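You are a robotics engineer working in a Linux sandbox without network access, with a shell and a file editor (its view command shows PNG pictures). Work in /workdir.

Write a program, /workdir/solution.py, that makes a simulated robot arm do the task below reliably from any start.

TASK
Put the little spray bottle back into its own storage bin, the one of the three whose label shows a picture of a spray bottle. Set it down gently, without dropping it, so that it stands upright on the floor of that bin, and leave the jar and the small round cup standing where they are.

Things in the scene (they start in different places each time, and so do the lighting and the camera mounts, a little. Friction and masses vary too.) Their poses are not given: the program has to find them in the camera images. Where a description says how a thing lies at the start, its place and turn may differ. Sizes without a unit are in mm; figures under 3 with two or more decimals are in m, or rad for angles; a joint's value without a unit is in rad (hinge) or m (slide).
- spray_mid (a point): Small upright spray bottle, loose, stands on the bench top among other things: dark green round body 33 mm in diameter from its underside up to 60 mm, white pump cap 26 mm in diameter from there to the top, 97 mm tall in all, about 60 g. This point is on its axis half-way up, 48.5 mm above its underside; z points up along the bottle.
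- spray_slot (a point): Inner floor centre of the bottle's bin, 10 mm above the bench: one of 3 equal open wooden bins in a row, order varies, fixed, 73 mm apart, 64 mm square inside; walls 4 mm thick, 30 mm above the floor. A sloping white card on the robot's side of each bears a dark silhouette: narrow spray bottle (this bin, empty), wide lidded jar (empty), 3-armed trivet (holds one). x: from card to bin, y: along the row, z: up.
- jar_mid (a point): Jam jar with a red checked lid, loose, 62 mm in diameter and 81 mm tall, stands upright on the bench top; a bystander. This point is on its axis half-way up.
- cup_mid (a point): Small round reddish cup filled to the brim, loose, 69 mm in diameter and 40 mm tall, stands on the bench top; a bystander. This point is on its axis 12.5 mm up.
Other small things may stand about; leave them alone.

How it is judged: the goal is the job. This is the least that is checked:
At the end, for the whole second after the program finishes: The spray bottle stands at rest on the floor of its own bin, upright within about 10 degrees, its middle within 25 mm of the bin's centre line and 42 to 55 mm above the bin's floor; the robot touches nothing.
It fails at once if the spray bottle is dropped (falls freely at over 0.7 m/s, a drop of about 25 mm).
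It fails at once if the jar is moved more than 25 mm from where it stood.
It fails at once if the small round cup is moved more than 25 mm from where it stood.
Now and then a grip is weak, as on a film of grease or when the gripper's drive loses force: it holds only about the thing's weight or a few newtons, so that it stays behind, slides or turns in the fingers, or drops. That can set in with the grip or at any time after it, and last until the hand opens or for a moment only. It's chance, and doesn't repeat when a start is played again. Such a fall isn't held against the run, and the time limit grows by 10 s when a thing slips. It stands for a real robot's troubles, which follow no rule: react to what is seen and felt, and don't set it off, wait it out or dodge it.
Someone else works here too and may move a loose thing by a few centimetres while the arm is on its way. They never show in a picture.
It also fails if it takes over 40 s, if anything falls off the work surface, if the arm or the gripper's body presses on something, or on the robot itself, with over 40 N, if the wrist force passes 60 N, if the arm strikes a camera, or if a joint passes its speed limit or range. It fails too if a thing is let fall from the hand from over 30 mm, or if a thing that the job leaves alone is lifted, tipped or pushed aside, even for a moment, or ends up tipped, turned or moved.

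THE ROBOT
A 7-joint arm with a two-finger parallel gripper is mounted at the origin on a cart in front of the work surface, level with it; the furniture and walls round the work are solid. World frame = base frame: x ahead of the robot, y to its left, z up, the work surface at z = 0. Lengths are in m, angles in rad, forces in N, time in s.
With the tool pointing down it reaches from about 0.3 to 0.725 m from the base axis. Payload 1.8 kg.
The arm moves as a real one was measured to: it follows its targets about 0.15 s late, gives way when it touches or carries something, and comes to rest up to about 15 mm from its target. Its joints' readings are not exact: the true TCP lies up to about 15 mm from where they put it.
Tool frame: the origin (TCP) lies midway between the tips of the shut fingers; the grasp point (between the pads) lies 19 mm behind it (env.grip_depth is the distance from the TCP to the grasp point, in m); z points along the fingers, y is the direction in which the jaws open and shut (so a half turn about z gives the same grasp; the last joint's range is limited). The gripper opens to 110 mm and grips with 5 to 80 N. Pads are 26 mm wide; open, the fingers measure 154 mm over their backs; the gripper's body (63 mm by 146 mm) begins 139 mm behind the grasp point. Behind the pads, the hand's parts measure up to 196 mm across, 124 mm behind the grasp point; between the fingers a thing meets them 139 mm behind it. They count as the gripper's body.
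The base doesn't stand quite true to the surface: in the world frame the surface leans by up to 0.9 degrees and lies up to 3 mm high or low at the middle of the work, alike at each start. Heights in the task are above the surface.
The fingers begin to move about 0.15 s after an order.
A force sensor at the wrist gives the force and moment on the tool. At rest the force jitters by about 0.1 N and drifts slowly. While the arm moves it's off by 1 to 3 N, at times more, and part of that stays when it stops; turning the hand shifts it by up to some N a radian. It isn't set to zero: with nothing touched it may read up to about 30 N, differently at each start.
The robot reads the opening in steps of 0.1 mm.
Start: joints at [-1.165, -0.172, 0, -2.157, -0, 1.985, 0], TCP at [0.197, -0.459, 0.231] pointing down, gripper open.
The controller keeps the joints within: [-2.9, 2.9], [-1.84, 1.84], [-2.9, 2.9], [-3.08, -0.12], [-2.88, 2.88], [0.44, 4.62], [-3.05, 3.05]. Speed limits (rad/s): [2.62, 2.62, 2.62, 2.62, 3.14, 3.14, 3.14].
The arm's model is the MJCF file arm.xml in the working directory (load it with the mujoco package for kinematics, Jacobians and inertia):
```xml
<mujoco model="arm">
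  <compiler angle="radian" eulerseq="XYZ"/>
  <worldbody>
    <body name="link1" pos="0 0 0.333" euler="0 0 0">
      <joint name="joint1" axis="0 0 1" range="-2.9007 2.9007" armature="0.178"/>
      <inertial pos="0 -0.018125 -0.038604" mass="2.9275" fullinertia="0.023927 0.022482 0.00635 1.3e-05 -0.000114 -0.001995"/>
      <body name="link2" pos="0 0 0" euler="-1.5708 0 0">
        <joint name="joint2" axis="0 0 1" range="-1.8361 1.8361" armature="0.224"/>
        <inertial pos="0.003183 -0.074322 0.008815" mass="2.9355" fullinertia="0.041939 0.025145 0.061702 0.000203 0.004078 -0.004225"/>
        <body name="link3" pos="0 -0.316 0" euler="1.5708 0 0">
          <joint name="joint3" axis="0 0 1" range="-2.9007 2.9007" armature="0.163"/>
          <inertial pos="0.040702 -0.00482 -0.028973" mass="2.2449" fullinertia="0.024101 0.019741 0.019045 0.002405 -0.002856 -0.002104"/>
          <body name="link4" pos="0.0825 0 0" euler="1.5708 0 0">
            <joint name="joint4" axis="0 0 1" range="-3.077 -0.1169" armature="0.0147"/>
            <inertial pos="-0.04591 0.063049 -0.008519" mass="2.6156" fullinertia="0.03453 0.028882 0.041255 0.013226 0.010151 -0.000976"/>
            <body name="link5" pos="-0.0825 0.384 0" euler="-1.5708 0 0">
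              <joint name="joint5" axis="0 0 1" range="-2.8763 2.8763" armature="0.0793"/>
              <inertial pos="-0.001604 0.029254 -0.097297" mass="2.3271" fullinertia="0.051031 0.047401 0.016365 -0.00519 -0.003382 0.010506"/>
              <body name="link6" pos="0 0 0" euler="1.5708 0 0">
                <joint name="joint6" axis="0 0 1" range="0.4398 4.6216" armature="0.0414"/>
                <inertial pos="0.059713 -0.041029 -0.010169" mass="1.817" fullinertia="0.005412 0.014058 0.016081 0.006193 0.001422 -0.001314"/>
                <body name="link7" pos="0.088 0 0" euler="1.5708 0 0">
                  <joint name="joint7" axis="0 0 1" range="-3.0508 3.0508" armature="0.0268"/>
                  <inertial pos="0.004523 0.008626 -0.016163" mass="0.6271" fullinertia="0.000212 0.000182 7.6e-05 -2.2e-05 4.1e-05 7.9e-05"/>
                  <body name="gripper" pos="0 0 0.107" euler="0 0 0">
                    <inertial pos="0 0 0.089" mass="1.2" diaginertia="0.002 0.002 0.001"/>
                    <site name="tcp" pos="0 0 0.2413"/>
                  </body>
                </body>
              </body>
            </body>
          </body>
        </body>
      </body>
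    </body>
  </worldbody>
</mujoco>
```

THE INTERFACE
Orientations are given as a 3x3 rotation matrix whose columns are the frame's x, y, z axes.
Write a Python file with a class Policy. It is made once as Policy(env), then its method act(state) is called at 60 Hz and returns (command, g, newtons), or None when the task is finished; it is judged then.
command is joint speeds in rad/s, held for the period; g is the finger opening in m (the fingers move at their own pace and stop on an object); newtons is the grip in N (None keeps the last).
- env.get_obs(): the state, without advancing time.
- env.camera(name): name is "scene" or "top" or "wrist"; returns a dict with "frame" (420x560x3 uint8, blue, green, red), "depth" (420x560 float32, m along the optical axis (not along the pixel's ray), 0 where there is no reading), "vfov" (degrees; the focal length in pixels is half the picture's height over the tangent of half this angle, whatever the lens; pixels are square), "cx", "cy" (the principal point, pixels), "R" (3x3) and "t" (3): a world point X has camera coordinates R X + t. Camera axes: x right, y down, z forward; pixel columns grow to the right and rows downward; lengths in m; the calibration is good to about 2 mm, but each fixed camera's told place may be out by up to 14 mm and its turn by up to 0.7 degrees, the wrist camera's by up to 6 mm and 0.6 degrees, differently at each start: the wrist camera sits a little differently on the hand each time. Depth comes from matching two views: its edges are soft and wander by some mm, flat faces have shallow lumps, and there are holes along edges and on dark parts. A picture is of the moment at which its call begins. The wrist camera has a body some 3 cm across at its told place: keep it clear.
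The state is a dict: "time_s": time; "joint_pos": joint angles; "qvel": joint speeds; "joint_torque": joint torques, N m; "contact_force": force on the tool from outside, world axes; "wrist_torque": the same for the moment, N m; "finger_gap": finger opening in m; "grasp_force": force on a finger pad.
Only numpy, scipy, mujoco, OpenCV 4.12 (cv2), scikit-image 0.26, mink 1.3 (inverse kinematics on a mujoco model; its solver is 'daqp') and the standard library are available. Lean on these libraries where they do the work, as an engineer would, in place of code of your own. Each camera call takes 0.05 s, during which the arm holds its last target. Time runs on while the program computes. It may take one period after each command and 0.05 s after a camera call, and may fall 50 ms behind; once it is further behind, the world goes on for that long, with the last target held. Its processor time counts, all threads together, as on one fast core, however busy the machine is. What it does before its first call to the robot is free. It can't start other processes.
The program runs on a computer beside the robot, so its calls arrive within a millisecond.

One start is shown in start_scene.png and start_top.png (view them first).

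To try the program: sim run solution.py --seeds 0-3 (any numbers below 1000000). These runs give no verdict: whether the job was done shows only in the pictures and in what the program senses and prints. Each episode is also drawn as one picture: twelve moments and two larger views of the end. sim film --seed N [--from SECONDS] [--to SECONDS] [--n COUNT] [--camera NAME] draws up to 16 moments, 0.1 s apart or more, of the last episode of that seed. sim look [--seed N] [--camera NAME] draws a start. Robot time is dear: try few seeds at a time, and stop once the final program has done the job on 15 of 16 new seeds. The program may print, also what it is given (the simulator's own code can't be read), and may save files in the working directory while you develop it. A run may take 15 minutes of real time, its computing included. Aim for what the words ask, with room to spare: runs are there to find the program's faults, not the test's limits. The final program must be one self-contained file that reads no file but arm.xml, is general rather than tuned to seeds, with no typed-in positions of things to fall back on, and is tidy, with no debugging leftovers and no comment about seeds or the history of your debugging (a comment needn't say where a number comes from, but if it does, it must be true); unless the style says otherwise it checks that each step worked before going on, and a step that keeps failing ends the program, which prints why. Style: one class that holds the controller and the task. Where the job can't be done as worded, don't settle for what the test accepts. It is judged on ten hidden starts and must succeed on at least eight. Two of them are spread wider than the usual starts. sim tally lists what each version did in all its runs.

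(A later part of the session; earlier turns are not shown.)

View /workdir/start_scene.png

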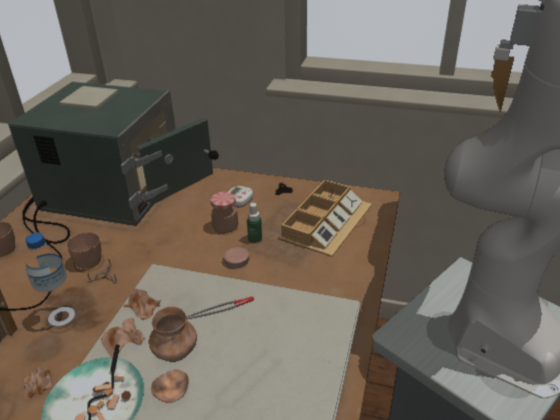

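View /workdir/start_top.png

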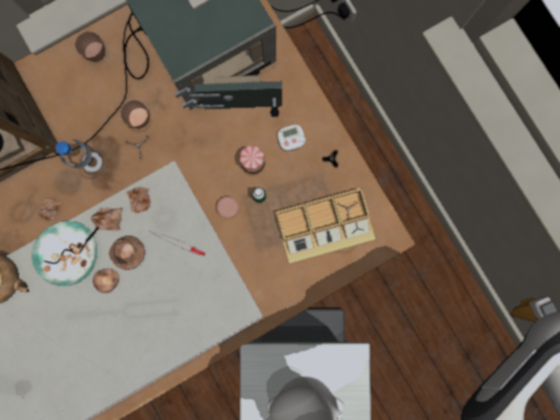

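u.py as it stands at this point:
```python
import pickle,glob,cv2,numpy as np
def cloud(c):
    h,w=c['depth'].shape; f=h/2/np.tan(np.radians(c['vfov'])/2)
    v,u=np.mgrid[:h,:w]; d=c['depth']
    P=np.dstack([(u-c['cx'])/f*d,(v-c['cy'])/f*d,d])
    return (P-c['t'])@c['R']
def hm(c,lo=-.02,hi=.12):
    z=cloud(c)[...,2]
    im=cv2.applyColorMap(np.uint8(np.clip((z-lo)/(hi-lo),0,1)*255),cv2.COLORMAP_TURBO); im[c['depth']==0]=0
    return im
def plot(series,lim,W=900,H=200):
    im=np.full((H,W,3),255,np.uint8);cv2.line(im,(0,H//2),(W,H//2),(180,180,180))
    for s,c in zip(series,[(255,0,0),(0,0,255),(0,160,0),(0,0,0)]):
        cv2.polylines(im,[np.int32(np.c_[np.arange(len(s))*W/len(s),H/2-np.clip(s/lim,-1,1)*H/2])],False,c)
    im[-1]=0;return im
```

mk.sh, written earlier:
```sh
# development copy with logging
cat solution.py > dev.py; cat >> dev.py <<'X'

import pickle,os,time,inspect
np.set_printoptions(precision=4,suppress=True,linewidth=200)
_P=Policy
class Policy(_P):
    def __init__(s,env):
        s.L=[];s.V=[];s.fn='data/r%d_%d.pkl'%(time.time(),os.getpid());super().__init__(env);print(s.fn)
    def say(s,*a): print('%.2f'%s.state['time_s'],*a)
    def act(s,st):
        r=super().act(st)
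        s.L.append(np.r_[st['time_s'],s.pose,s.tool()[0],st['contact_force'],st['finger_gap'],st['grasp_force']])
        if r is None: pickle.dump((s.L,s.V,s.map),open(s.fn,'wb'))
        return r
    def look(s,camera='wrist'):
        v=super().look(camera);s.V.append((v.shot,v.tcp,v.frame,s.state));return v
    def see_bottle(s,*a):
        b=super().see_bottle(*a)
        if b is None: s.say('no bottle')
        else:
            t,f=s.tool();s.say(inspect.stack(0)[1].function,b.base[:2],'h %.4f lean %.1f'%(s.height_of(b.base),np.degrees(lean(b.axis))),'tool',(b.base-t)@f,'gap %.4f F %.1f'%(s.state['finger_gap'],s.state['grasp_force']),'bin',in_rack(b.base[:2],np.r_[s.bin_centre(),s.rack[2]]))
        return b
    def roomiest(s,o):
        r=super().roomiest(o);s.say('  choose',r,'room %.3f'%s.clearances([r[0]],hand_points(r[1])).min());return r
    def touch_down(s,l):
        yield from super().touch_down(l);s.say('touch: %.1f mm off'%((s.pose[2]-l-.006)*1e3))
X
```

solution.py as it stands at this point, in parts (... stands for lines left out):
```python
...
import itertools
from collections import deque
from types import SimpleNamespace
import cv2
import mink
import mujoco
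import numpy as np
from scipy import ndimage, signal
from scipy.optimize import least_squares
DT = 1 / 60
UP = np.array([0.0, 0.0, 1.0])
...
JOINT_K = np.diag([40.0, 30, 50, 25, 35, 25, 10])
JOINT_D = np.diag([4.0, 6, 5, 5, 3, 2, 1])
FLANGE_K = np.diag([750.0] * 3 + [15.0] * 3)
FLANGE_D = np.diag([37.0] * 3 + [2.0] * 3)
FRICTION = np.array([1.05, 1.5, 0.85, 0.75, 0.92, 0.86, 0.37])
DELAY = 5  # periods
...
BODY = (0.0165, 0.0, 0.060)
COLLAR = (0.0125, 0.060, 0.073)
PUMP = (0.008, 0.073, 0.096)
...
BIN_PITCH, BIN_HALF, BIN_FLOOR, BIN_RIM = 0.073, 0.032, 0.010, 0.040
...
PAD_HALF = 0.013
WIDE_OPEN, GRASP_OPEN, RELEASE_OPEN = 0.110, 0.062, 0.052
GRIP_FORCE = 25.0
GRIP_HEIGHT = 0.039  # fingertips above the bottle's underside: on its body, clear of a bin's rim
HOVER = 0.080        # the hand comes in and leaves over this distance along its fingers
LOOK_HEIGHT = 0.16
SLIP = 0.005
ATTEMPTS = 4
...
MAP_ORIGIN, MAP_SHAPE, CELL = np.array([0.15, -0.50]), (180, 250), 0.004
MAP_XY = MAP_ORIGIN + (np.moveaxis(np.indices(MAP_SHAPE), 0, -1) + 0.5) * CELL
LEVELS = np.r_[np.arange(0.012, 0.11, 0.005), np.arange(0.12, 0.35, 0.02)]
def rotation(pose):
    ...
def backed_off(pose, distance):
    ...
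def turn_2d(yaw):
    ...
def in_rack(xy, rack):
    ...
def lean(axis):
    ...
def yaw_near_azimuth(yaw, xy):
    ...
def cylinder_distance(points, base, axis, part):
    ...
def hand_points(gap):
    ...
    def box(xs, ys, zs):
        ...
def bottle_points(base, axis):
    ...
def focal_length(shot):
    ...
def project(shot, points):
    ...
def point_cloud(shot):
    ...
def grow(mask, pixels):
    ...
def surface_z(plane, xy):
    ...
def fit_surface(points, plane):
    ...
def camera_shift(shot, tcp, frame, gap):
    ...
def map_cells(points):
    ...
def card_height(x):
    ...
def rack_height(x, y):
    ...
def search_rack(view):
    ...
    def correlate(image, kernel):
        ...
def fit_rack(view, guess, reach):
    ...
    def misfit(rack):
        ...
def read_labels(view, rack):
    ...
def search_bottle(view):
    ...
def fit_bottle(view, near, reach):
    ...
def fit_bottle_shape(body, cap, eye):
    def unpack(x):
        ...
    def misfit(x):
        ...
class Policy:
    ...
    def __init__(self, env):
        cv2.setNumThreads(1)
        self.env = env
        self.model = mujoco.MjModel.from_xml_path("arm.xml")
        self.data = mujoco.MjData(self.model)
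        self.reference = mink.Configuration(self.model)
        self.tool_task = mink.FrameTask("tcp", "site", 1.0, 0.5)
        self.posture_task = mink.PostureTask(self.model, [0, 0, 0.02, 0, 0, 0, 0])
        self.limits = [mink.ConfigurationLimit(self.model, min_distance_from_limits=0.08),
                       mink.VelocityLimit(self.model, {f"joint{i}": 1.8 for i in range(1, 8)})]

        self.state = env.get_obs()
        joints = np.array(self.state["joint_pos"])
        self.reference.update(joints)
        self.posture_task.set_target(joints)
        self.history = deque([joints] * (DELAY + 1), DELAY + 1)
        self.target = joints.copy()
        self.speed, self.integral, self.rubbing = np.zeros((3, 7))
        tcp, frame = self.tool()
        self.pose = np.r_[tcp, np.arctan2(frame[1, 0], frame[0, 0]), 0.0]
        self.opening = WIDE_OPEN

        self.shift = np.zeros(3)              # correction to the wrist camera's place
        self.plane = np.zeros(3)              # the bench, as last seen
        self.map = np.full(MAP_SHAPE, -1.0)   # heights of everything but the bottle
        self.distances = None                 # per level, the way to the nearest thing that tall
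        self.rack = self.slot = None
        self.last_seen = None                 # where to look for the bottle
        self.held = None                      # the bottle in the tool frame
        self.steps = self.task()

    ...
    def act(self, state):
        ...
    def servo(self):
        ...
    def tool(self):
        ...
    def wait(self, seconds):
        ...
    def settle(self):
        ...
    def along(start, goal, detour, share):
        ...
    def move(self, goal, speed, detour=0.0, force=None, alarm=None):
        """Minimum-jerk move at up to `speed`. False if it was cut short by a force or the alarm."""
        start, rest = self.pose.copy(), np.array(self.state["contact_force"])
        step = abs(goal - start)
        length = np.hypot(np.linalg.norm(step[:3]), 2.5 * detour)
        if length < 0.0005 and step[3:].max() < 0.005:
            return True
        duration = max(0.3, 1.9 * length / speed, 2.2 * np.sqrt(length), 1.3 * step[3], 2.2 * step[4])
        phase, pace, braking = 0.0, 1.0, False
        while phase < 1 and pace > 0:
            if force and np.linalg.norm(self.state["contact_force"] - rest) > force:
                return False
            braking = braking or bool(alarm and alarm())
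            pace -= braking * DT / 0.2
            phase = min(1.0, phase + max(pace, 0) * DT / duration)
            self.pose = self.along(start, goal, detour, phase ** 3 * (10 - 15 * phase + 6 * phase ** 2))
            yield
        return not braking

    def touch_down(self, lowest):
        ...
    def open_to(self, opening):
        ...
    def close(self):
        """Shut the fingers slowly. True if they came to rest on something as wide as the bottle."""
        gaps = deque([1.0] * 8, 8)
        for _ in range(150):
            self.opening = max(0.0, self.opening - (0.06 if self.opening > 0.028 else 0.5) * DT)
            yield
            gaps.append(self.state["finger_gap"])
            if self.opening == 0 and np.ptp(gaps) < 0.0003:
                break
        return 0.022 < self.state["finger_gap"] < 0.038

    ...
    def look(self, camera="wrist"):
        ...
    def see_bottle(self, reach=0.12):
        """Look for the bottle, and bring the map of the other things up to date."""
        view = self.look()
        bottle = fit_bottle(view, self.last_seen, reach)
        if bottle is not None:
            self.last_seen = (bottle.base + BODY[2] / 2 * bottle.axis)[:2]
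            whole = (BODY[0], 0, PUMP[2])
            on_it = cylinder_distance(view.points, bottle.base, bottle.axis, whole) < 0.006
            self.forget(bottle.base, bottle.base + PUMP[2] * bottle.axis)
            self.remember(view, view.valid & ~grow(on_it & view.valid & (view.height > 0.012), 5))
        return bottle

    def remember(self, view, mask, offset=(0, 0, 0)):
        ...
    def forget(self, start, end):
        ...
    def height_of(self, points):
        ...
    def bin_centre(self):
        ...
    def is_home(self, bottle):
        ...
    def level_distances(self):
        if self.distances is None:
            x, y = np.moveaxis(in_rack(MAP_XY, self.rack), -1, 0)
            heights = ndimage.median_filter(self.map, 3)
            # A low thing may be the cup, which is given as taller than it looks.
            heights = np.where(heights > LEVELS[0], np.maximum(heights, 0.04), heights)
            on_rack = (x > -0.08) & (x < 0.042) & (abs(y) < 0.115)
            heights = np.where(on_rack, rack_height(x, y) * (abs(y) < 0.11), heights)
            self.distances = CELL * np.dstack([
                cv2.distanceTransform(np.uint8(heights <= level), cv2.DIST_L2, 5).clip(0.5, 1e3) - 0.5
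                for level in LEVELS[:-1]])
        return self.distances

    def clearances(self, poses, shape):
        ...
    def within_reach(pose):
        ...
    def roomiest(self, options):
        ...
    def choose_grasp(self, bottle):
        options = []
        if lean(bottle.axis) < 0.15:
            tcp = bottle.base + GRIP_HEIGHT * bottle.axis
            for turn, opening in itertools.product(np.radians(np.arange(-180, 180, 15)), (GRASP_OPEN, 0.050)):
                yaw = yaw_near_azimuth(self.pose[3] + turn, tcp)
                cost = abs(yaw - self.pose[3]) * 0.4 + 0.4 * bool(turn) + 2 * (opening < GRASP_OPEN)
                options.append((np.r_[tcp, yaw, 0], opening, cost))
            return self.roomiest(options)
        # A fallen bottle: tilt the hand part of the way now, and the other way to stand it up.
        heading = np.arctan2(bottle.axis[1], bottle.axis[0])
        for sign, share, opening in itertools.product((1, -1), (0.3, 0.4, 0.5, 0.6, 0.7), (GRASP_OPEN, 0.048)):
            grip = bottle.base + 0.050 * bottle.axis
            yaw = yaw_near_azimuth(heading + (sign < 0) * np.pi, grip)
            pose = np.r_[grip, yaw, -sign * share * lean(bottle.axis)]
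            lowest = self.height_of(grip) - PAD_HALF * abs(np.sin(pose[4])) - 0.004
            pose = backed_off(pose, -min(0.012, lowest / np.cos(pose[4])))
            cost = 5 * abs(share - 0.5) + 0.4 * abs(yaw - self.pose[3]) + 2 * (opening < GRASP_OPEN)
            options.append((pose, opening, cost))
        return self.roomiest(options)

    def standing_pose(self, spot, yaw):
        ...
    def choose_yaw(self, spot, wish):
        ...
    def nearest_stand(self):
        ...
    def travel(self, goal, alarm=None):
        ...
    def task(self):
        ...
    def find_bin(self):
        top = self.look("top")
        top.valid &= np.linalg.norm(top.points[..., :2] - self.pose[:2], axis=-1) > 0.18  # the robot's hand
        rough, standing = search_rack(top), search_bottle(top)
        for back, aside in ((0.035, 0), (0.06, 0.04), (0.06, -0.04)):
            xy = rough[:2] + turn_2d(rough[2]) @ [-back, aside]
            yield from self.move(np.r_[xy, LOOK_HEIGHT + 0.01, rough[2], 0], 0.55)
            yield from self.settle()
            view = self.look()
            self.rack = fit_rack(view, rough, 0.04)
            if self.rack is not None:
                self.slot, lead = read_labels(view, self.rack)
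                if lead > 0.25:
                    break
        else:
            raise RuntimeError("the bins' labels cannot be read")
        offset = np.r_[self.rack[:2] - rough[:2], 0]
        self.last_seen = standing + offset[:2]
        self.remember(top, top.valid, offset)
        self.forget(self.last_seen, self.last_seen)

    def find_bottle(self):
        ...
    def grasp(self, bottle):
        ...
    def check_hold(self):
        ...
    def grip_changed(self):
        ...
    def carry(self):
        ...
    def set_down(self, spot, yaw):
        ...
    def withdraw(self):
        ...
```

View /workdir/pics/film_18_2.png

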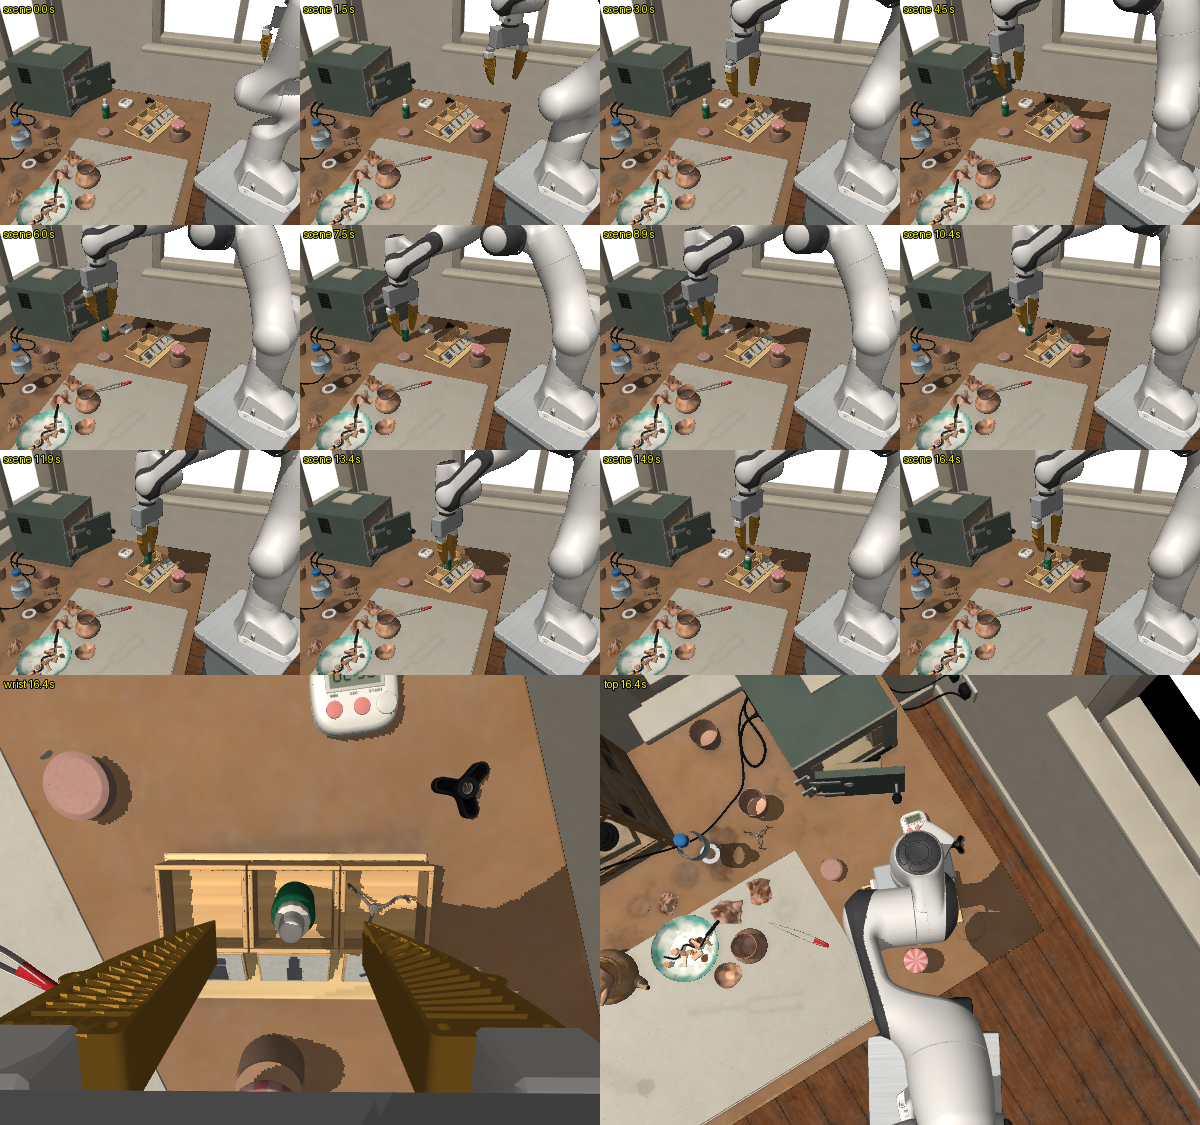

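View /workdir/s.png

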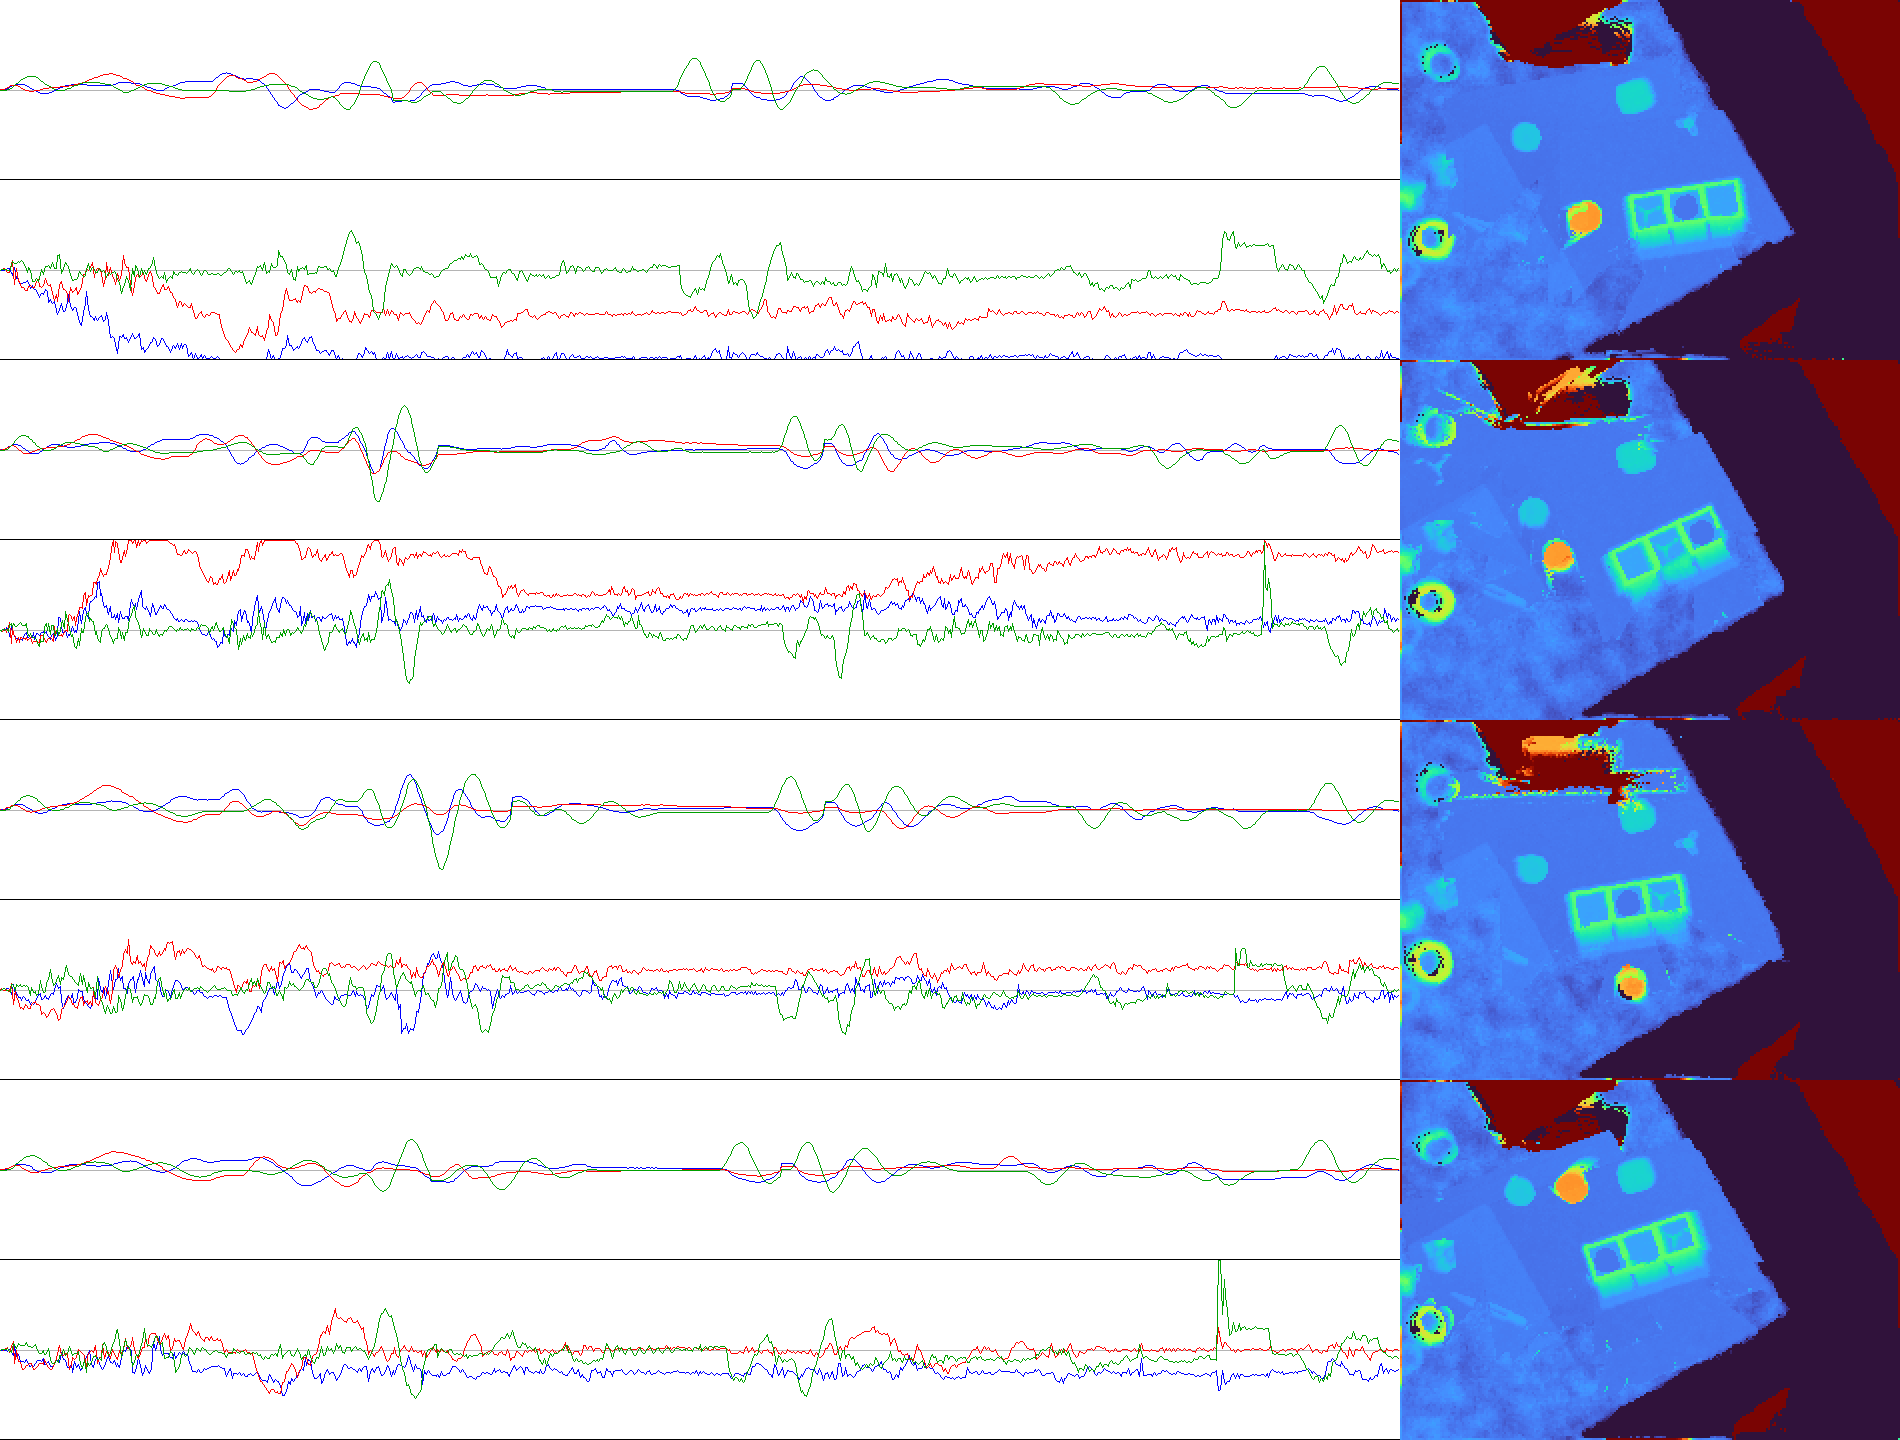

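```bash
cd /workdir; cat > p.py <<'E'
s=open('solution.py').read()
def rep(a,b):
    global s
    assert s.count(a)==1,a
    s=s.replace(a,b)
rep('''            self.remember(view, view.valid & ~grow(on_it & view.valid & (view.height > 0.012), 5))
''','''            depth = view.shot["depth"]
            smeared = np.hypot(*np.gradient(cv2.medianBlur(depth, 5))) > 0.012 * depth
            self.remember(view, view.valid & ~smeared & ~grow(on_it & view.valid & (view.height > 0.012), 5))
''')
rep("heights = ndimage.median_filter(self.map, 3)","heights = ndimage.median_filter(np.maximum(self.map, self.furniture), 3)")
rep('''        self.distances = None                 # per''','''        self.furniture = self.map.copy()      # tall things, whose tops the wrist camera may not see
        self.distances = None                 # per''')
rep('''        self.forget(self.last_seen, self.last_seen)
''','''        self.forget(self.last_seen, self.last_seen)
        self.furniture = np.where(self.map > 0.11, self.map, -1.0)
''')
rep('''            for turn, opening in itertools.product(np.radians(np.arange(-180, 180, 15)), (GRASP_OPEN, 0.050)):
''','''            turns = np.radians(np.arange(-180, 180, 15))
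            for tilt, opening, turn in itertools.product((0, 0.2, -0.2), (GRASP_OPEN, 0.050), turns):
''')
rep('''                cost = abs(yaw - self.pose[3]) * 0.4 + 0.4 * bool(turn) + 2 * (opening < GRASP_OPEN)
                options.append((np.r_[tcp, yaw, 0], opening, cost))
''','''                change = 0.4 * abs(yaw - self.pose[3]) + 1.0 * (bool(turn) or abs(tilt - self.pose[4]) > 0.1)
                options.append((np.r_[tcp, yaw, tilt], opening, change + 2 * (opening < GRASP_OPEN) + 15 * abs(tilt)))
''')
rep("0.022 < self.state","0.020 < self.state")
rep("max(0.3, 1.9 * length / speed, 2.2 * np.sqrt(length)","max(0.3, 1.9 * length / speed, 2.6 * np.sqrt(length)")
open('solution.py','w').write(s)
E
python3 p.py; sh mk.sh; mv data/r* old/; sim run dev.py --seeds 4-15 > o1.txt; grep -E "^seed|peaks|The |Stop|touch|Error|room 0.0(0|1[0-5])" o1.txt
```

```text
seed 4: ran (23.41 s, 1.49 s of it while the program computed)
  peaks (forces smoothed over 0.04 s; joint_speed as a share of its limit): {'wrist_N': 6.32, 'joint_speed': 0.44}
    The bottle slipped as it was lifted; taking it again.
    20.54 touch: 0.3 mm off
    The bottle stands in its bin.
seed 5: ran (16.21 s, 1.07 s of it while the program computed)
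  peaks (forces smoothed over 0.04 s; joint_speed as a share of its limit): {'wrist_N': 4.54, 'joint_speed': 0.48}
    13.27 touch: -0.3 mm off
    The bottle stands in its bin.
seed 6: ran (16.06 s, 1.06 s of it while the program computed)
  peaks (forces smoothed over 0.04 s; joint_speed as a share of its limit): {'wrist_N': 2.73, 'joint_speed': 0.42}
    13.22 touch: 0.5 mm off
    The bottle stands in its bin.
seed 7: ran (14.81 s, 0.44 s of it while the program computed)
  peaks (forces smoothed over 0.04 s; joint_speed as a share of its limit): {'wrist_N': 5.16, 'joint_speed': 0.5}
    12.05 touch: -0.9 mm off
    The bottle stands in its bin.
seed 8: ran (17.26 s, 1.06 s of it while the program computed)
  peaks (forces smoothed over 0.04 s; joint_speed as a share of its limit): {'wrist_N': 2.12, 'joint_speed': 0.42}; upsets: ['spray was moved 16 mm at 3.5 s']
    14.39 touch: 0.6 mm off
    The bottle stands in its bin.
seed 9: ran (17.32 s, 1.22 s of it while the program computed)
  peaks (forces smoothed over 0.04 s; joint_speed as a share of its limit): {'wrist_N': 4.27, 'joint_speed': 0.48}; upsets: ['spray was moved 22 mm at 3.4 s']
    2.67   choose (array([ 0.4694,  0.127 ,  0.0402, -0.1745,  0.    ]), 0.062) room 0.014
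    14.48 touch: 0.1 mm off
    The bottle stands in its bin.
seed 10: ran (16.2 s, 0.97 s of it while the program computed)
  peaks (forces smoothed over 0.04 s; joint_speed as a share of its limit): {'wrist_N': 2.55, 'joint_speed': 0.44}
    13.18 touch: 0.5 mm off
    The bottle stands in its bin.
seed 11: ran (16.48 s, 1.22 s of it while the program computed)
  peaks (forces smoothed over 0.04 s; joint_speed as a share of its limit): {'wrist_N': 4.45, 'joint_speed': 0.51}
    13.50 touch: -0.3 mm off
    The bottle stands in its bin.
seed 12: ran (16.33 s, 1.48 s of it while the program computed)
  peaks (forces smoothed over 0.04 s; joint_speed as a share of its limit): {'wrist_N': 2.39, 'joint_speed': 0.45}
    13.22 touch: -0.1 mm off
    The bottle stands in its bin.
seed 13: ran (18.23 s, 1.38 s of it while the program computed)
  peaks (forces smoothed over 0.04 s; joint_speed as a share of its limit): {'wrist_N': 3.32, 'joint_speed': 0.49}; upsets: ['spray was moved 32 mm at 3.3 s']
    15.41 touch: 0.3 mm off
    The bottle stands in its bin.
seed 14: ran (16.2 s, 1.05 s of it while the program computed)
  peaks (forces smoothed over 0.04 s; joint_speed as a share of its limit): {'wrist_N': 4.28, 'joint_speed': 0.45}
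    13.40 touch: -0.4 mm off
    The bottle stands in its bin.
seed 15: ran (15.67 s, 0.91 s of it while the program computed)
  peaks (forces smoothed over 0.04 s; joint_speed as a share of its limit): {'wrist_N': 3.79, 'joint_speed': 0.47}
    12.86 touch: 0.1 mm off
    The bottle stands in its bin.
seed 4 drawn, picture: /workdir/pics/film_30_4.png
seed 5 drawn, picture: /workdir/pics/film_30_5.png
seed 6 drawn, picture: /workdir/pics/film_30_6.png
seed 7 drawn, picture: /workdir/pics/film_30_7.png
seed 8 drawn, picture: /workdir/pics/film_30_8.png
seed 9 drawn, picture: /workdir/pics/film_30_9.png
seed 10 drawn, picture: /workdir/pics/film_30_10.png
seed 11 drawn, picture: /workdir/pics/film_30_11.png
seed 12 drawn, picture: /workdir/pics/film_30_12.png
seed 13 drawn, picture: /workdir/pics/film_30_13.png
seed 14 drawn, picture: /workdir/pics/film_30_14.png
seed 15 drawn, picture: /workdir/pics/film_30_15.png
```

```bash
cd /workdir; sed -n '/^seed 4:/,/^seed 5:/p' o1.txt; cat > m.py <<'E'
import cv2,sys,numpy as np
T=[]
for f in sys.argv[1:]:
    im=cv2.imread(f)[675:1125,:600];im=cv2.resize(im,(480,360));cv2.putText(im,f[-10:],(5,20),0,.6,(255,255,255),2);T.append(im)
while len(T)%4:T.append(T[0]*0)
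cv2.imwrite('t.png',np.vstack([np.hstack(T[i:i+4]) for i in range(0,len(T),4)]))
E
python3 m.py pics/film_30_*; sim tally
```

View /workdir/t.png

```text
seed 4: ran (23.41 s, 1.49 s of it while the program computed)
  peaks (forces smoothed over 0.04 s; joint_speed as a share of its limit): {'wrist_N': 6.32, 'joint_speed': 0.44}
  printed:
    data/r1799218168_1577.pkl
    2.41 find_bottle [0.566  0.1578] h -0.0026 lean 2.5 tool [ 0.1793 -0.201   0.1701] gap 0.1100 F 0.0 bin [0.1258 0.2889]
    2.41   choose (array([0.5646, 0.1588, 0.0388, 0.6981, 0.    ]), 0.062) room 0.019
    4.76 find_bottle [0.5646 0.1633] h -0.0003 lean 0.8 tool [ 0.0013 -0.0035  0.1174] gap 0.0850 F 0.0 bin [0.1253 0.2946]
    4.76   choose (array([0.5641, 0.1635, 0.0411, 0.6981, 0.    ]), 0.062) room 0.020
    6.58 grasp [0.5632 0.1637] h -0.0007 lean 0.9 tool [-0.0005 -0.0004  0.0395] gap 0.0620 F 0.0 bin [0.124  0.2952]
    7.54 check_hold [0.5639 0.1629] h -0.0006 lean 0.8 tool [-0.0005  0.0006  0.0391] gap 0.0302 F 25.0 bin [0.1245 0.2943]
    8.29 check_hold [0.5644 0.1626] h -0.0005 lean 1.2 tool [-0.0008  0.0009  0.0647] gap 0.0248 F 2.4 bin [0.125 0.294]
    The bottle slipped as it was lifted; taking it again.
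    10.09 find_bottle [0.5656 0.1635] h -0.0009 lean 1.5 tool [0.0009 0.0009 0.1361] gap 0.0519 F 0.0 bin [0.1263 0.2946]
    10.09   choose (array([0.565 , 0.1627, 0.0407, 0.6981, 0.    ]), 0.062) room 0.018
    11.03 find_bottle [0.5661 0.1614] h -0.0005 lean 2.0 tool [0.0011 0.0017 0.1178] gap 0.0850 F 0.0 bin [0.1265 0.2925]
    11.03   choose (array([0.565 , 0.1622, 0.0408, 0.6981, 0.    ]), 0.062) room 0.017
    12.81 grasp [0.5635 0.1622] h -0.0003 lean 1.0 tool [-0.0009 -0.0009  0.039 ] gap 0.0620 F 0.0 bin [0.1241 0.2937]
    14.06 check_hold [0.565 0.161] h -0.0006 lean 1.4 tool [0.0008 0.0017 0.0383] gap 0.0294 F 25.0 bin [0.1253 0.2922]
    14.90 check_hold [0.5644 0.1615] h 0.0256 lean 1.5 tool [0.0008 0.0013 0.0384] gap 0.0294 F 25.0 bin [0.1248 0.2928]
    14.90   choose (array([ 0.4909, -0.1473,  0.0622,  0.1732,  0.    ]), 0.052) room 0.018
    18.08 check_hold [ 0.489  -0.1512] h 0.0537 lean 3.5 tool [-0.0016  0.0044  0.0382] gap 0.0294 F 25.0 bin [-0.0034 -0.0021]
    20.54 touch: 0.3 mm off
    20.54 check_hold [ 0.4922 -0.1501] h 0.0094 lean 3.5 tool [-0.0015  0.0042  0.038 ] gap 0.0294 F 25.0 bin [ 0.0008 -0.0002]
    21.95 find_bottle [ 0.4899 -0.1487] h 0.0107 lean 3.6 tool [-0.003   0.0026  0.1169] gap 0.0519 F 0.0 bin [-0.0012  0.0016]
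    The bottle stands in its bin.
seed 5: ran (16.21 s, 1.07 s of it while the program computed)
version 1, grab.py: 8 runs, on seeds 0-7; peak wrist force 0 N, highest fall 0 mm, largest shift of a thing to be left alone 0 mm
version 2, explore.py: 4 runs, on seeds 3-6; peak wrist force 2 N, highest fall 0 mm, largest shift of a thing to be left alone 0 mm
version 3, ctl.py: 1 runs, on seeds 1; peak wrist force 50 N, highest fall 0 mm, largest shift of a thing to be left alone 0 mm
version 4, ctl.py: 1 runs, on seeds 1; peak wrist force 7 N, highest fall 0 mm, largest shift of a thing to be left alone 0 mm
version 5, dev.py: 4 runs, on seeds 0-3; peak wrist force 5 N, highest fall 0 mm, largest shift of a thing to be left alone 0 mm
version 6, dev.py: 12 runs, on seeds 4-15; peak wrist force 6 N, highest fall 0 mm, largest shift of a thing to be left alone 0 mm
The program as it stands hasn't run.
```

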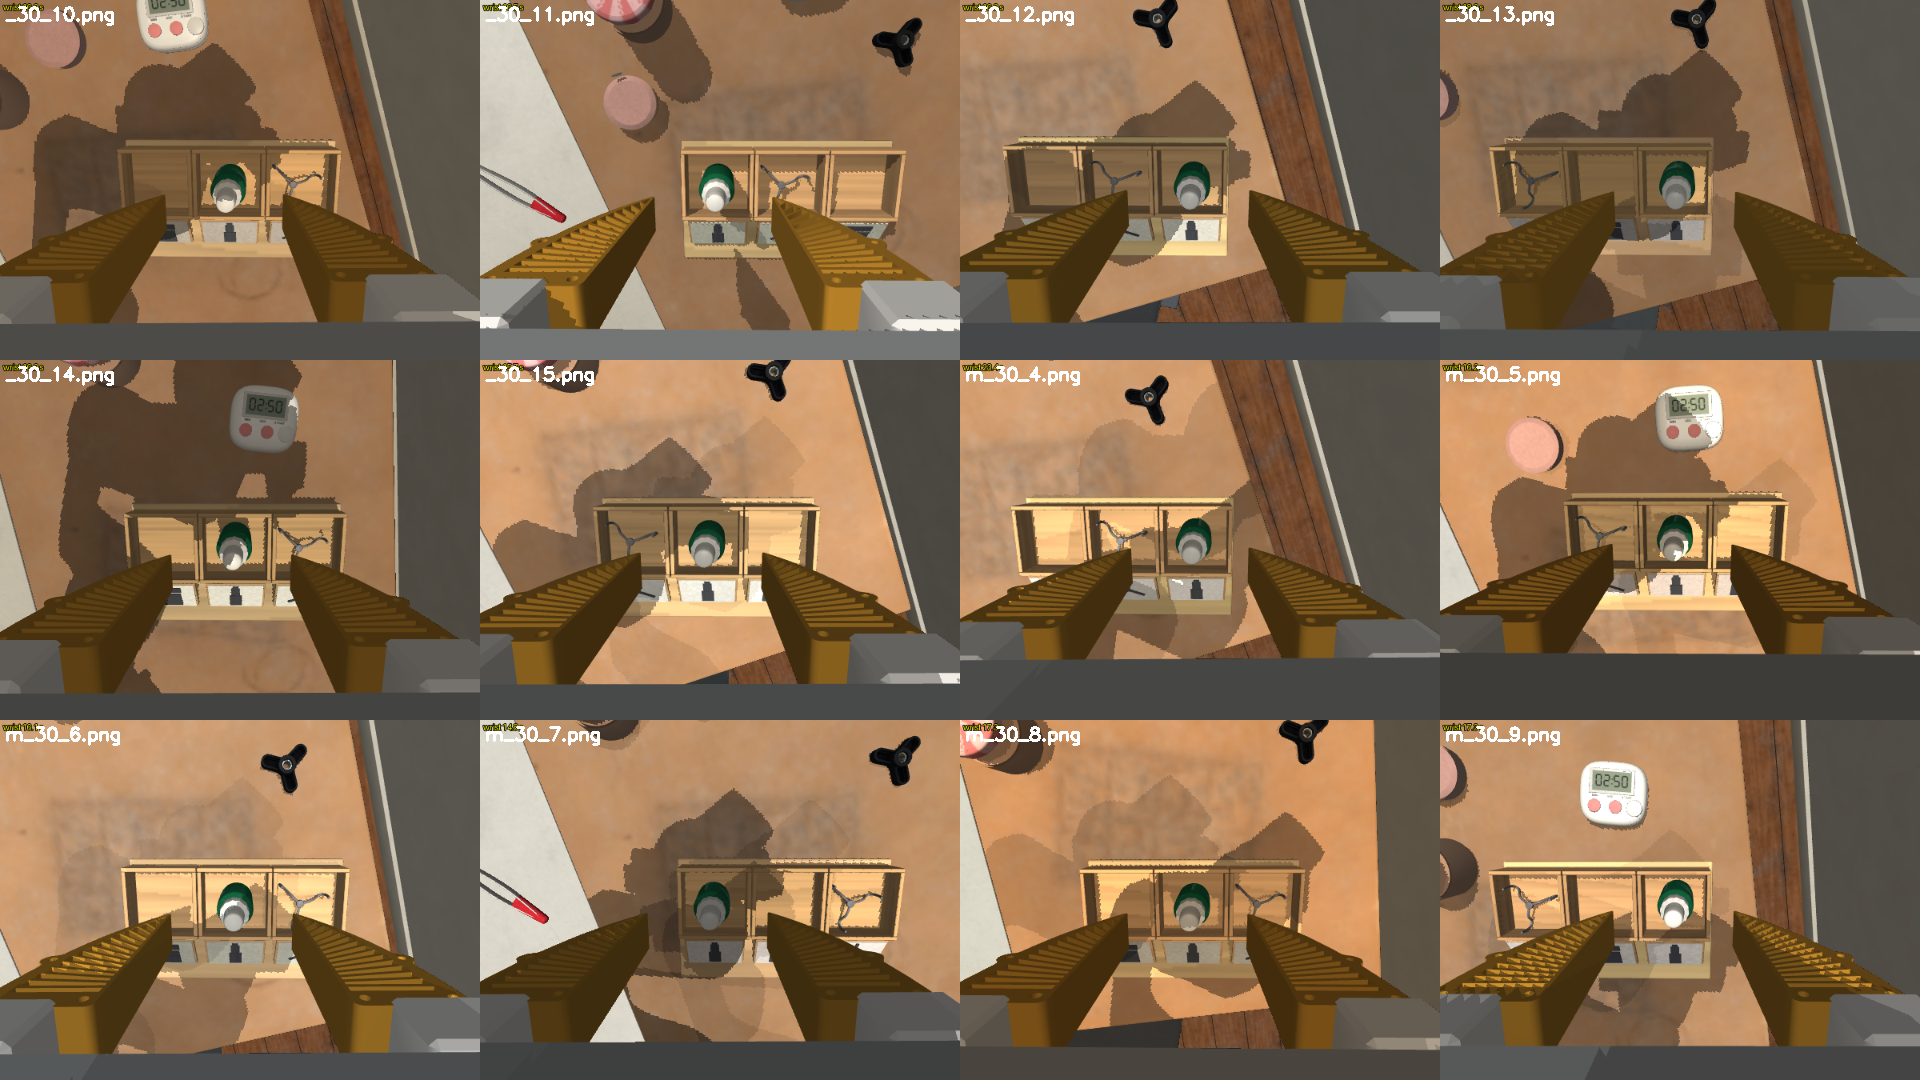

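```bash
cd /workdir; python3 -c "
from u import *
np.set_printoptions(precision=4,suppress=True,linewidth=170)
L=np.array(pickle.load(open('data/r1799218168_1577.pkl','rb'))[0])
print(L[(L[:,0]>7.2)&(L[:,0]<9.0)][::3][:,[0,3,8,11,12,13]])
for f in glob.glob('data/r*'):
    L=np.array(pickle.load(open(f,'rb'))[0]);k=np.where(L[:,13]>24)[0];print(L[k[0]:k[-1],13].min().round(1),end=' ')
"
cat > tip.txt <<'E'
_Q=Policy
class Policy(_Q):
    def find_bin(s):
        yield from super().find_bin()
        b=yield from s.find_bottle()
        d=s.level_distances()[...,0]
        A=np.random.default_rng(os.getpid()).permutation(np.arange(12)*np.pi/6)
        a=max(A,key=lambda a:min(.04,min(d[map_cells(b.base[:2]+r*np.array([np.cos(a),np.sin(a)]))] for r in(-.035,.04,.08,.11))))
        u=np.array([np.cos(a),np.sin(a),0]);s.say('push',a);s.opening=0.0
        yaw=yaw_near_azimuth(a,b.base);az=np.arctan2(b.base[1],b.base[0])
        if abs(yaw-az)>np.pi/2: yaw=yaw_near_azimuth(a+np.pi,b.base)
        p=np.r_[b.base-.04*u+[0,0,.125],yaw,0]
        yield from s.travel(p);p[2]-=.045
        yield from s.move(p.copy(),.2);p[:3]+=.05*u
        yield from s.move(p.copy(),.12);p[2]+=.08;s.opening=.085
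        yield from s.move(p.copy(),.3)
        yield from s.wait(.5)
E
cat dev.py tip.txt > tip.py; sim run tip.py --seeds 3,7,10,15
```

```text
[[ 7.2083  0.0411  0.0412 -5.5298  0.0434  0.    ]
 [ 7.2583  0.0411  0.0412 -5.3143  0.0403  0.    ]
 [ 7.3083  0.0411  0.0412 -5.3677  0.0374  0.    ]
 [ 7.3583  0.0411  0.0412 -5.2184  0.0344  0.1943]
 [ 7.4083  0.0411  0.0412 -5.3383  0.0314  5.6236]
 [ 7.4583  0.0411  0.0412 -5.001   0.0302 24.9825]
 [ 7.5083  0.0411  0.0412 -5.08    0.0302 24.9824]
 [ 7.6583  0.0412  0.0412 -5.1726  0.0319  3.0562]
 [ 7.7083  0.0421  0.0412 -5.1801  0.0321  2.5196]
 [ 7.7583  0.0445  0.0412 -5.6135  0.0321  2.4468]
 [ 7.8083  0.0484  0.0417 -6.991   0.0321  2.4354]
 [ 7.8583  0.0532  0.0436 -7.0389  0.0321  2.4342]
 [ 7.9083  0.058   0.0471 -7.0174  0.0319  2.4329]
 [ 7.9583  0.0621  0.0521 -6.4291  0.0316  2.4287]
 [ 8.0083  0.0648  0.0577 -5.4972  0.0309  2.4179]
 [ 8.0583  0.0659  0.0627 -4.3479  0.028   0.3925]
 [ 8.1083  0.0661  0.0662 -4.475   0.0249  1.9706]
 [ 8.1583  0.0661  0.0676 -4.758   0.0248  2.4253]
 [ 8.2083  0.0661  0.0676 -5.7312  0.0248  2.4334]
 [ 8.2583  0.0661  0.0672 -5.6353  0.0248  2.4338]
 [ 8.3583  0.0661  0.0666 -5.6817  0.0248  2.4343]
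 [ 8.4083  0.066   0.0665 -5.5221  0.0248  2.4342]
 [ 8.4583  0.0658  0.0665 -5.5136  0.0248  2.4343]
 [ 8.5083  0.0654  0.0665 -5.6016  0.0248  2.4344]
 [ 8.5583  0.0647  0.0665 -5.5698  0.0248  2.4343]
 [ 8.6083  0.0638  0.0664 -5.185   0.0248  2.4345]
 [ 8.6583  0.0626  0.066  -4.9719  0.0248  2.4344]
 [ 8.7083  0.0612  0.0651 -4.8418  0.0249  2.4346]
 [ 8.7583  0.0596  0.0636 -5.0258  0.0249  2.5062]
 [ 8.8083  0.059   0.0619  0.4942  0.0252  4.7039]
 [ 8.8583  0.059   0.0614  1.5274  0.026   4.3274]
 [ 8.9083  0.059   0.0615 -2.4276  0.0311  1.2098]
 [ 8.9583  0.059   0.0612 -4.6317  0.0315  0.3012]]
25.0 25.0 0.0 24.9 2.2 25.0 25.0 25.0 25.0 25.0 25.0 25.0 seed 3: ran (8.58 s, 0.38 s of it while the program computed)
  peaks (forces smoothed over 0.04 s; joint_speed as a share of its limit): {'wrist_N': 2.06, 'joint_speed': 0.47}; upsets: ['spray was moved 25 mm at 2.0 s']
  printed:
    data/r1799218364_1818.pkl
    2.52 find_bottle [0.5285 0.2366] h -0.0015 lean 1.6 tool [ 0.1151 -0.2155  0.168 ] gap 0.1100 F 0.0 bin [0.0627 0.1406]
    2.52 push 1.0471975511965976
    7.18 find_bottle [0.593  0.2351] h 0.0156 lean 89.5 tool [0.0217 0.0567 0.1406] gap 0.0850 F 0.0 bin [0.1234 0.119 ]
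    Stopped: there is no room for the hand
seed 7: ran (23.17 s, 0.71 s of it while the program computed)
  peaks (forces smoothed over 0.04 s; joint_speed as a share of its limit): {'wrist_N': 3.37, 'joint_speed': 0.57}
  printed:
    data/r1799218363_1823.pkl
    2.84 find_bottle [0.5389 0.1012] h 0.0001 lean 1.9 tool [ 0.1348 -0.0822  0.1657] gap 0.1100 F 0.0 bin [0.0958 0.0124]
    2.84 push 5.235987755982989
    7.92 find_bottle [0.5507 0.0858] h 0.0162 lean 89.3 tool [ 0.0098 -0.0031  0.1446] gap 0.0850 F 0.0 bin [ 0.1039 -0.0052]
    7.92   choose (array([ 0.5736,  0.045 ,  0.0136, -1.0589, -0.4678]), 0.062) room 0.004
    9.95 find_bottle [0.5471 0.0805] h 0.0158 lean 88.6 tool [-0.0395  0.0054  0.1006] gap 0.0850 F 0.0 bin [ 0.0992 -0.0096]
    9.95   choose (array([ 0.57  ,  0.0396,  0.0089, -1.0589, -0.4637]), 0.062) room 0.004
    11.72 grasp [0.5458 0.0814] h 0.0162 lean 88.6 tool [-0.0456  0.      0.0172] gap 0.0620 F 0.0 bin [ 0.0982 -0.0084]
    12.67 check_hold [0.5458 0.0811] h 0.0162 lean 88.7 tool [-0.0454  0.      0.0165] gap 0.0302 F 25.0 bin [ 0.0981 -0.0088]
    13.35 check_hold [0.5479 0.0822] h 0.0417 lean 88.8 tool [-0.0453  0.0002  0.0166] gap 0.0302 F 25.0 bin [ 0.1004 -0.0081]
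    13.35   choose (array([ 0.4537,  0.0649,  0.0676, -0.5659,  1.0842]), 0.052) room 0.016
    17.71 check_hold [0.4478 0.0696] h 0.0579 lean 0.4 tool [-0.0452 -0.0002  0.0162] gap 0.0302 F 25.0 bin [-0.0001  0.0014]
    20.36 touch: -0.9 mm off
    20.36 check_hold [0.4344 0.081 ] h 0.0095 lean 0.4 tool [-0.0461  0.0001  0.016 ] gap 0.0302 F 25.0 bin [0.0002 0.0005]
    21.77 find_bottle [0.435 0.083] h 0.0097 lean 1.2 tool [-0.0474 -0.0028  0.0963] gap 0.0519 F 0.0 bin [0.0012 0.0023]
    The bottle stands in its bin.
seed 10: ran (9.22 s, 0.42 s of it while the program computed)
  peaks (forces smoothed over 0.04 s; joint_speed as a share of its limit): {'wrist_N': 2.06, 'joint_speed': 0.44}
  printed:
    data/r1799218363_1821.pkl
    2.46 find_bottle [0.4734 0.1523] h -0.0006 lean 1.8 tool [ 0.043  -0.2065  0.1709] gap 0.1100 F 0.0 bin [-0.0141  0.2199]
    2.46 push 1.5707963267948966
    7.83 find_bottle [0.5198 0.1833] h 0.0156 lean 90.2 tool [0.021  0.0471 0.1407] gap 0.0850 F 0.0 bin [0.0374 0.2414]
    Stopped: there is no room for the hand
seed 15: stopped at 40.00 s: out of time (40.0 s, 1.32 s of it while the program computed)
  peaks (forces smoothed over 0.04 s; joint_speed as a share of its limit): {'wrist_N': 19.06, 'joint_speed': 0.91}
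  printed:
    data/r1799218363_1825.pkl
    2.38 find_bottle [0.4594 0.1732] h -0.0000 lean 0.5 tool [ 0.0866 -0.1963  0.1668] gap 0.1100 F 0.0 bin [0.0392 0.21  ]
    2.38 push 2.0943951023931953
    7.52 find_bottle [0.4715 0.1908] h 0.0158 lean 86.6 tool [ 0.0007 -0.0187  0.1427] gap 0.0850 F 0.0 bin [0.0538 0.2255]
    7.52   choose (array([ 0.4579,  0.2335,  0.0182, -1.2622,  0.7556]), 0.062) room 0.051
    10.23 find_bottle [0.4662 0.198 ] h 0.0159 lean 85.9 tool [0.0238 0.0023 0.1086] gap 0.0850 F 0.0 bin [0.0497 0.2334]
    10.23   choose (array([ 0.4516,  0.2404,  0.013 , -1.2374,  0.7496]), 0.062) room 0.049
    12.10 grasp [0.4637 0.1964] h 0.0158 lean 85.4 tool [0.0342 0.0028 0.0304] gap 0.0620 F 0.0 bin [0.047  0.2323]
    13.46 check_hold [0.4636 0.1963] h 0.0158 lean 85.3 tool [0.0347 0.0001 0.0285] gap 0.0302 F 25.0 bin [0.0469 0.2322]
    14.14 check_hold [0.4644 0.198 ] h 0.0419 lean 85.2 tool [0.0345 0.0004 0.0282] gap 0.0302 F 25.0 bin [0.0479 0.2337]
    14.14   choose (array([ 0.4464, -0.0409,  0.059 ,  0.1541, -0.7382]), 0.052) room 0.014
    18.79 check_hold [ 0.4891 -0.0878] h 0.1245 lean 12.6 tool [0.0347 0.0003 0.0285] gap 0.0302 F 25.0 bin [ 0.0284 -0.0524]
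    23.68 touch: 59.0 mm off
    23.68 check_hold [ 0.4847 -0.0619] h 0.1351 lean 10.2 tool [0.0347 0.     0.0283] gap 0.0302 F 25.0 bin [ 0.0264 -0.0332]
    24.11 check_hold [ 0.4825 -0.0594] h 0.1474 lean 10.0 tool [ 0.0346 -0.0002  0.0285] gap 0.0302 F 25.0 bin [ 0.0245 -0.0305]
    24.11   choose (array([ 0.4481, -0.0355,  0.0664,  0.4159, -0.7374]), 0.052) room 0.015
    25.62 check_hold [ 0.4878 -0.0632] h 0.1263 lean 10.4 tool [0.0348 0.0002 0.0283] gap 0.0302 F 25.0 bin [ 0.0292 -0.035 ]
    30.89 touch: 63.8 mm off
    30.89 check_hold [ 0.4839 -0.0582] h 0.1392 lean 10.0 tool [ 0.0347 -0.      0.0285] gap 0.0302 F 25.0 bin [ 0.0262 -0.0299]
    31.38 check_hold [ 0.4816 -0.0564] h 0.1472 lean 9.6 tool [0.0347 0.0001 0.0285] gap 0.0302 F 25.0 bin [ 0.0243 -0.0278]
    31.38   choose (array([ 0.4472, -0.0333,  0.0661,  0.1541, -0.7365]), 0.052) room 0.015
    32.88 check_hold [ 0.4852 -0.0659] h 0.1249 lean 10.7 tool [0.0345 0.0005 0.0286] gap 0.0302 F 25.0 bin [ 0.0264 -0.0377]
    37.70 touch: 61.5 mm off
    37.70 check_hold [ 0.4852 -0.0627] h 0.1405 lean 11.0 tool [0.0345 0.0003 0.0284] gap 0.0302 F 25.0 bin [ 0.027  -0.0342]
    38.20 check_hold [ 0.4833 -0.0602] h 0.1525 lean 10.6 tool [0.0348 0.     0.0285] gap 0.0302 F 25.0 bin [ 0.0254 -0.0315]
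    38.20   choose (array([ 0.4477, -0.0352,  0.0666,  0.4159, -0.7388]), 0.052) room 0.016
    39.74 check_hold [ 0.4877 -0.0645] h 0.1275 lean 10.7 tool [0.0347 0.0003 0.0286] gap 0.0302 F 25.0 bin [ 0.0292 -0.0364]
seed 3 drawn, picture: /workdir/pics/film_34_3.png
seed 7 drawn, picture: /workdir/pics/film_34_7.png
seed 10 drawn, picture: /workdir/pics/film_34_10.png
seed 15 drawn, picture: /workdir/pics/film_34_15.png
4 run
```

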